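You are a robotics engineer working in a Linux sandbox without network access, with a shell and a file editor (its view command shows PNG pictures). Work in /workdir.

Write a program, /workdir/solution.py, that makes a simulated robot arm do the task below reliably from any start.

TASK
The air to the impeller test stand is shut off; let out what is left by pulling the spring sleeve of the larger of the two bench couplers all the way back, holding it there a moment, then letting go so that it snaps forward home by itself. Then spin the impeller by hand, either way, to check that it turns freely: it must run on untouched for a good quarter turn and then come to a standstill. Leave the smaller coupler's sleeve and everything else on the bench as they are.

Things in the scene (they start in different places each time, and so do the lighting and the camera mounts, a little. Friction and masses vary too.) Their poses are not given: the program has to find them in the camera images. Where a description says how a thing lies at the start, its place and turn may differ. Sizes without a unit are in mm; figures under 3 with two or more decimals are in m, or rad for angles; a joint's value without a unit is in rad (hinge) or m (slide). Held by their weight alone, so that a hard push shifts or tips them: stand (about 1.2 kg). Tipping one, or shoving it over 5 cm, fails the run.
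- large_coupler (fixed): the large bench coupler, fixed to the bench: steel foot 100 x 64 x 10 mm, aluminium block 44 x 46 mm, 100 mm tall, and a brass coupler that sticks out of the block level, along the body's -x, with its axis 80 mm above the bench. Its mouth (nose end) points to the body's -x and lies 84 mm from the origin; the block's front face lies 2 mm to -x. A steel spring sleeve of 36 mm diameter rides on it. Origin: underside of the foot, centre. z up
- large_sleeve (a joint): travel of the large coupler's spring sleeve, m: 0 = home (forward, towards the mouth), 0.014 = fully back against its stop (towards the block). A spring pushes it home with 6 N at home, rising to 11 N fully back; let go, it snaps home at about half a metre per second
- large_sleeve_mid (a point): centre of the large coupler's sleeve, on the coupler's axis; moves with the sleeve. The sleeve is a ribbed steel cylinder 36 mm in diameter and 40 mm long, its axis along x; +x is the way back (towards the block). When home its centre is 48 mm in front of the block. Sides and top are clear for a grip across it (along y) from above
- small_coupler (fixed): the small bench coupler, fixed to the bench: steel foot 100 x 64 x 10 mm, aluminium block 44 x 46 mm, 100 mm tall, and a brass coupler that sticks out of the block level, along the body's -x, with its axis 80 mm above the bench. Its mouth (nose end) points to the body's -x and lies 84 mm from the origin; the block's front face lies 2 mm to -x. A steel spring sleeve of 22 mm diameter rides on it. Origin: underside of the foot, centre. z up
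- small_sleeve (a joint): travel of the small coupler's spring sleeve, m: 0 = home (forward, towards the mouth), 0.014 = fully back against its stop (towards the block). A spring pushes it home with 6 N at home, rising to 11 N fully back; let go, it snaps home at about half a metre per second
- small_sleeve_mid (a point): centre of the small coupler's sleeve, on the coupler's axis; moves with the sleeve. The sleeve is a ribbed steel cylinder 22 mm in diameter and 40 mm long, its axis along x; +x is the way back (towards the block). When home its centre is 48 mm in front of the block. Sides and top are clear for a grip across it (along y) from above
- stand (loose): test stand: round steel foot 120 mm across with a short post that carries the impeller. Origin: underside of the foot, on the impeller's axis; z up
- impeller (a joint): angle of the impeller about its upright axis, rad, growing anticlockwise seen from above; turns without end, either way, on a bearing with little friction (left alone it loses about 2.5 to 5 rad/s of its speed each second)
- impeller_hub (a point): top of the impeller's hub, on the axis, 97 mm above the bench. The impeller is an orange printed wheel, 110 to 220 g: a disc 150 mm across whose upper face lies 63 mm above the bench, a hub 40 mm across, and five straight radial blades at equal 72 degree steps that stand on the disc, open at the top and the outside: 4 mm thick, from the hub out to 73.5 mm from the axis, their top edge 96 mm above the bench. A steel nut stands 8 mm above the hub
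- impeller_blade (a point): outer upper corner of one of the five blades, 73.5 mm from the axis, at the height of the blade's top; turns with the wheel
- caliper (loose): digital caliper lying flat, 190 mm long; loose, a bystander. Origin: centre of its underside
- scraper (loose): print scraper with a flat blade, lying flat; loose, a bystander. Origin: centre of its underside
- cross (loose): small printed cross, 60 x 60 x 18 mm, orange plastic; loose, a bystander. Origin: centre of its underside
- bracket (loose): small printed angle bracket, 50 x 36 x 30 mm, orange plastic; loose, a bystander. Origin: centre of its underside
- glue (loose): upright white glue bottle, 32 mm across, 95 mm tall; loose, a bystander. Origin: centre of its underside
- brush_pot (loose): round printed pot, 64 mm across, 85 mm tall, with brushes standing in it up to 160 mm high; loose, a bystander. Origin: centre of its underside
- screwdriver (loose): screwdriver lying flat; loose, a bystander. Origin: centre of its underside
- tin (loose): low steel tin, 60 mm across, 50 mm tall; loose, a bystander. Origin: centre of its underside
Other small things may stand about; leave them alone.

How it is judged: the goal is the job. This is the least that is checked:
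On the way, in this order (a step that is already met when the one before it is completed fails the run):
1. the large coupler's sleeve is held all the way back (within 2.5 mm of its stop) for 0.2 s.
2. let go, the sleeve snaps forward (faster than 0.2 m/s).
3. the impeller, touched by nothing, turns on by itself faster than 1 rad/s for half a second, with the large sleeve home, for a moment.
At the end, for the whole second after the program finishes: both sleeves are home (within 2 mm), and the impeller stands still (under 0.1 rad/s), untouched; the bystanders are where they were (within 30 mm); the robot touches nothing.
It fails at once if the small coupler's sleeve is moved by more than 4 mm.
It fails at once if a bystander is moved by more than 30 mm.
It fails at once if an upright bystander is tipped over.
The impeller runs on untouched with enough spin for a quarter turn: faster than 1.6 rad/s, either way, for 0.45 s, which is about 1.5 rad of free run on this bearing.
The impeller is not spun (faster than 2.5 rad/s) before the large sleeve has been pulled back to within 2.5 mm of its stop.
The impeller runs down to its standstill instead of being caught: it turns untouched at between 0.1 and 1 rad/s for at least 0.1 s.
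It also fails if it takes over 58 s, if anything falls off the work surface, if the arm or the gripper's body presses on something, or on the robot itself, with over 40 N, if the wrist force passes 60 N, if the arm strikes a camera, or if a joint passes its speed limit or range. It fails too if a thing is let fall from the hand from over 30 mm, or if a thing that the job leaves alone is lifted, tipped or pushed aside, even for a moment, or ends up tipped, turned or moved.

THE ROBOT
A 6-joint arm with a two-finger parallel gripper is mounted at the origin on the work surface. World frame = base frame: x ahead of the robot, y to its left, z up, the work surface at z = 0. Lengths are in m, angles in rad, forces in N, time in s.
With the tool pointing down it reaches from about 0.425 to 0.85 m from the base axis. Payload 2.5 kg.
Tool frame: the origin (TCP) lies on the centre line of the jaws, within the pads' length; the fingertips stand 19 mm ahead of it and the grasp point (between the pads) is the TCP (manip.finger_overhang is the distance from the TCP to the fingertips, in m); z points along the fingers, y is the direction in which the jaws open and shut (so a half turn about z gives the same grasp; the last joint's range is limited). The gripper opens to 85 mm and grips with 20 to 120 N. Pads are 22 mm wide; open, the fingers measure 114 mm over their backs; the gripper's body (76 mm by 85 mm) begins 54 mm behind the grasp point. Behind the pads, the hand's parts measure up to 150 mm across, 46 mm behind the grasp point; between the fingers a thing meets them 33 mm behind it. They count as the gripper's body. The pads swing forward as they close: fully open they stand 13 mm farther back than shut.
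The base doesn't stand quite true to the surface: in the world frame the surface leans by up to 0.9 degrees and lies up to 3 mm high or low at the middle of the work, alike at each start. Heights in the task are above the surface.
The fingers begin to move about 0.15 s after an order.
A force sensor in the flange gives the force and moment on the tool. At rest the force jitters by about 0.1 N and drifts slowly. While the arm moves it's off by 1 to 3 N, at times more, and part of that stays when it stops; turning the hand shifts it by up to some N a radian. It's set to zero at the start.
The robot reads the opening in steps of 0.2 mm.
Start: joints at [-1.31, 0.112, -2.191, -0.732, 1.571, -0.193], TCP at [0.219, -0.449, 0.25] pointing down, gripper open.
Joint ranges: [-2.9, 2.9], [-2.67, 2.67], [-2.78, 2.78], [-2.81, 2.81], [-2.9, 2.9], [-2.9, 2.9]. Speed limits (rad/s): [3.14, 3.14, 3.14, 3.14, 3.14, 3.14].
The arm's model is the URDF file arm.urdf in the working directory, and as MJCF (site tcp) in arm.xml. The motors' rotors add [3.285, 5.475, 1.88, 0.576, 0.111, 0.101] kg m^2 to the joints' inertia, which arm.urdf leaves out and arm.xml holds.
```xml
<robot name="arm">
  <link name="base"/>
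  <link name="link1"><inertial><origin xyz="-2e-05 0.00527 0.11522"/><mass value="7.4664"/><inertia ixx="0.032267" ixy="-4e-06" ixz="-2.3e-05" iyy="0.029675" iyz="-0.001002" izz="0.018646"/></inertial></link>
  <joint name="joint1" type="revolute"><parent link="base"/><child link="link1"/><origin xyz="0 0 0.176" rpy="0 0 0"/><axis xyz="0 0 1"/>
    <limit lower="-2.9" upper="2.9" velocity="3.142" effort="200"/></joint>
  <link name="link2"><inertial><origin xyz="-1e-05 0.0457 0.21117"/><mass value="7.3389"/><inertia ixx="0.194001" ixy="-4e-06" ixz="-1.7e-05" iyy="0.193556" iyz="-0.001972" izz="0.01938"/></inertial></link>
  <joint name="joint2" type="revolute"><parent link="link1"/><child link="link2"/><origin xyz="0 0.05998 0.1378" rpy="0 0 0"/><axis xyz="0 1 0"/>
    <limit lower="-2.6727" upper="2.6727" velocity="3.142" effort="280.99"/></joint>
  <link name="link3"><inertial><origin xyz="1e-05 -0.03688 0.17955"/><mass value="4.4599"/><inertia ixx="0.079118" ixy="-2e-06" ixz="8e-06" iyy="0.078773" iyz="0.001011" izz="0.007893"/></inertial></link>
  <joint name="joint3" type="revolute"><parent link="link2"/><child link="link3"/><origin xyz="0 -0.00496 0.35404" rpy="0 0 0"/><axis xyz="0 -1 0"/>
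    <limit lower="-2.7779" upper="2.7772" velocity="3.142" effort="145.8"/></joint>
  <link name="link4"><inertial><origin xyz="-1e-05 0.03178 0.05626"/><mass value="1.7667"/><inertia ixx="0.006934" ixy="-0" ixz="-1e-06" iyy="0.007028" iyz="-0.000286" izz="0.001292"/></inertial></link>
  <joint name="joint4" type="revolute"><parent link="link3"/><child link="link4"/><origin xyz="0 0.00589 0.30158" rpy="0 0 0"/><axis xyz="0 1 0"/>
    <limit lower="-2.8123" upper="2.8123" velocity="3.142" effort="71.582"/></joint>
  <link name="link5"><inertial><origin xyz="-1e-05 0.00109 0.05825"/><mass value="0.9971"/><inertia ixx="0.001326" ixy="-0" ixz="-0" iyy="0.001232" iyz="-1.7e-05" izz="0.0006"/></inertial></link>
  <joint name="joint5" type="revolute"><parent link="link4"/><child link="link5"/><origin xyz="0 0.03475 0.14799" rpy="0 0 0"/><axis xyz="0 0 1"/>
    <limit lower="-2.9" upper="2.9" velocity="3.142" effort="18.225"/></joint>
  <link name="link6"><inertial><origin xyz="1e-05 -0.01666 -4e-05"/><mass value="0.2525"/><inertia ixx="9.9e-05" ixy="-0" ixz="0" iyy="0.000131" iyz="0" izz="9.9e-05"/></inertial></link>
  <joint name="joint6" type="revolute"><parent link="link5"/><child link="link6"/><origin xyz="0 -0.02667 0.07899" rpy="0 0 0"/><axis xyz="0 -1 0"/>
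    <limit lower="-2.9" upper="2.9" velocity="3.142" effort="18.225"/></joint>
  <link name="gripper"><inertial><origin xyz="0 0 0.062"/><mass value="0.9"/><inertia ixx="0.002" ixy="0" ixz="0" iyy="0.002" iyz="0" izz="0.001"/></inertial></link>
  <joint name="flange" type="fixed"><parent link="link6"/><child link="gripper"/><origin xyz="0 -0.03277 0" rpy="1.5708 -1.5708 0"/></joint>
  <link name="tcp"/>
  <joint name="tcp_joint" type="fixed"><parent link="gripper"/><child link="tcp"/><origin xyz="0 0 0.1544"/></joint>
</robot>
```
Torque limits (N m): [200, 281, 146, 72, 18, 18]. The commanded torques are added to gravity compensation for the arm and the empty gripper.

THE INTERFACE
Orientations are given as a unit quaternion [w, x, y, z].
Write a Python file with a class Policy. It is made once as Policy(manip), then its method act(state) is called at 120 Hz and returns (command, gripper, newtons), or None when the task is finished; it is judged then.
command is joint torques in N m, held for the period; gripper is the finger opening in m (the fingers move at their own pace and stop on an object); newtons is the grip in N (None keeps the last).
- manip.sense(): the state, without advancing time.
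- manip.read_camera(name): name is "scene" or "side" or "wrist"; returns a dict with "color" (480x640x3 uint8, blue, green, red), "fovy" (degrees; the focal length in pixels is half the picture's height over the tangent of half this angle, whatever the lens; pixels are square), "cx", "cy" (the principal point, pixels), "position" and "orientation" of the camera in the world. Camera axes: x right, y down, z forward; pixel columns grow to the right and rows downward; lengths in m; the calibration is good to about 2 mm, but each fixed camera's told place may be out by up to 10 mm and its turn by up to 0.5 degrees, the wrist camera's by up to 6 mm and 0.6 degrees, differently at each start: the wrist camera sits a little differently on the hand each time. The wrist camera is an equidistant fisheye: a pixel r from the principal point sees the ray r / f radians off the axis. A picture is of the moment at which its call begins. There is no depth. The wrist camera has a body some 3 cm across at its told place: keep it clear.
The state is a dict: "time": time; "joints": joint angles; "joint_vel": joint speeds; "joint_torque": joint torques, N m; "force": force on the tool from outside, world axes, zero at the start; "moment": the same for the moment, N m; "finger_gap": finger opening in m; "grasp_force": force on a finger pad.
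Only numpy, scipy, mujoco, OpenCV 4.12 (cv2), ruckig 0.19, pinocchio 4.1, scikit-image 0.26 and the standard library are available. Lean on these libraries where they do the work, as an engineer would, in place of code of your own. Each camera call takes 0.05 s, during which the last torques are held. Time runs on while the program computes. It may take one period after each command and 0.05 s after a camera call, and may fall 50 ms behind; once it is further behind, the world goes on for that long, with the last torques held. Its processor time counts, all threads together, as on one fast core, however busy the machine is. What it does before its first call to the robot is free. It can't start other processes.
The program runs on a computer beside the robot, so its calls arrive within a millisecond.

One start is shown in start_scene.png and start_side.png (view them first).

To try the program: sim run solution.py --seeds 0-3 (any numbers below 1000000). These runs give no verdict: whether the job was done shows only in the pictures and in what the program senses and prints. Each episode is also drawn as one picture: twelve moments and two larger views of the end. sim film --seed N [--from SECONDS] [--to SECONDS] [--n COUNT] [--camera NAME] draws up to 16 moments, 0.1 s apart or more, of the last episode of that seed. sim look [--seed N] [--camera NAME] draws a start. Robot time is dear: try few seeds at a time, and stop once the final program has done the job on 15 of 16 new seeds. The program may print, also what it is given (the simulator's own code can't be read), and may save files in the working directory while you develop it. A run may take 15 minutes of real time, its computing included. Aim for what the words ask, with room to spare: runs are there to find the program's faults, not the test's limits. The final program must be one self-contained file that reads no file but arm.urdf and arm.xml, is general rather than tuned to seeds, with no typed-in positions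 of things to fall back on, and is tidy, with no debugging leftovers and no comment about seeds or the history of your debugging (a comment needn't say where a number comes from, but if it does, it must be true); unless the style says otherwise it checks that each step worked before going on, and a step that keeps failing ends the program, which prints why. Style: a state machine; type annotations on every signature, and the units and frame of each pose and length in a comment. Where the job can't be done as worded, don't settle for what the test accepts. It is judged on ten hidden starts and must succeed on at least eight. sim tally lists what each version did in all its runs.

View /workdir/start_scene.png

View /workdir/start_side.png

```bash
cd /workdir; ls -la; cat arm.xml; sim --help; nproc; python3 --version
```

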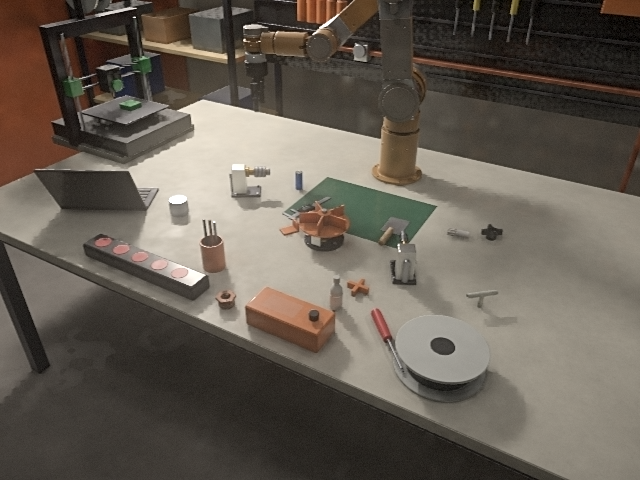

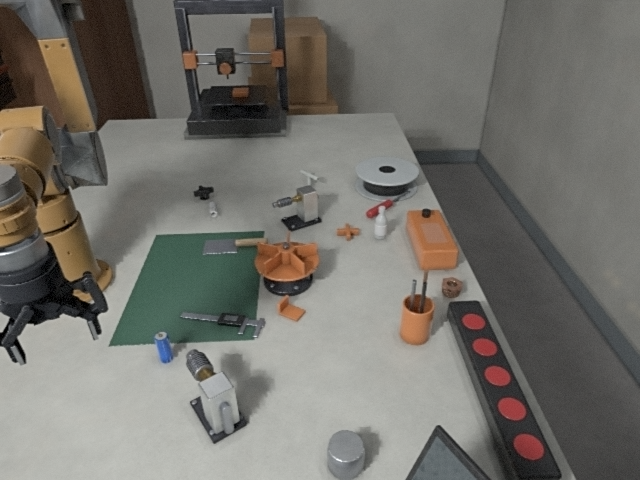

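```text
total 840
drwxr-xr-x  3 agent agent   4096 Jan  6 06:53 .
drwxr-xr-x 23 root  root    4096 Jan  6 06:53 ..
-rw-r--r--  1 agent agent   3065 Jan  1  1970 arm.urdf
-rw-r--r--  1 agent agent   2103 Jan  1  1970 arm.xml
drwxr-xr-x  2 agent agent   4096 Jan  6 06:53 pics
-rw-r--r--  1 agent agent 421618 Jan  1  1970 start_scene.png
-rw-r--r--  1 agent agent 417450 Jan  1  1970 start_side.png
<mujoco model="arm">
  <compiler angle="radian" eulerseq="XYZ"/>
  <worldbody>
    <body name="link1" pos="0 0 0.176" euler="0 0 0">
      <joint name="joint1" axis="0 0 1" range="-2.9 2.9" armature="3.28"/>
      <inertial pos="-2e-05 0.00527 0.11522" mass="7.4664" fullinertia="0.032267 0.029675 0.018646 -4e-06 -2.3e-05 -0.001002"/>
      <body name="link2" pos="0 0.05998 0.1378" euler="0 0 0">
        <joint name="joint2" axis="0 1 0" range="-2.6727 2.6727" armature="5.47"/>
        <inertial pos="-1e-05 0.0457 0.21117" mass="7.3389" fullinertia="0.194001 0.193556 0.01938 -4e-06 -1.7e-05 -0.001972"/>
        <body name="link3" pos="0 -0.00496 0.35404" euler="0 0 0">
          <joint name="joint3" axis="0 -1 0" range="-2.7779 2.7772" armature="1.88"/>
          <inertial pos="1e-05 -0.03688 0.17955" mass="4.4599" fullinertia="0.079118 0.078773 0.007893 -2e-06 8e-06 0.001011"/>
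          <body name="link4" pos="0 0.00589 0.30158" euler="0 0 0">
            <joint name="joint4" axis="0 1 0" range="-2.8123 2.8123" armature="0.576"/>
            <inertial pos="-1e-05 0.03178 0.05626" mass="1.7667" fullinertia="0.006934 0.007028 0.001292 -0 -1e-06 -0.000286"/>
            <body name="link5" pos="0 0.03475 0.14799" euler="0 0 0">
              <joint name="joint5" axis="0 0 1" range="-2.9 2.9" armature="0.111"/>
              <inertial pos="-1e-05 0.00109 0.05825" mass="0.9971" fullinertia="0.001326 0.001232 0.0006 -0 -0 -1.7e-05"/>
              <body name="link6" pos="0 -0.02667 0.07899" euler="0 0 0">
                <joint name="joint6" axis="0 -1 0" range="-2.9 2.9" armature="0.101"/>
                <inertial pos="1e-05 -0.01666 -4e-05" mass="0.2525" fullinertia="9.9e-05 0.000131 9.9e-05 -0 0 0"/>
                <body name="gripper" pos="0 -0.03277 0" euler="1.5708 -1.5708 0">
                  <inertial pos="0 0 0.062" mass="0.9" diaginertia="0.002 0.002 0.001"/>
                  <site name="tcp" pos="0 0 0.1544"/>
                </body>
              </body>
            </body>
          </body>
        </body>
      </body>
    </body>
  </worldbody>
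</mujoco>usage: sim [-h] {run,look,film,tally} ...

positional arguments:
  {run,look,film,tally}

options:
  -h, --help            show this help message and exit
4
Python 3.13.15
```

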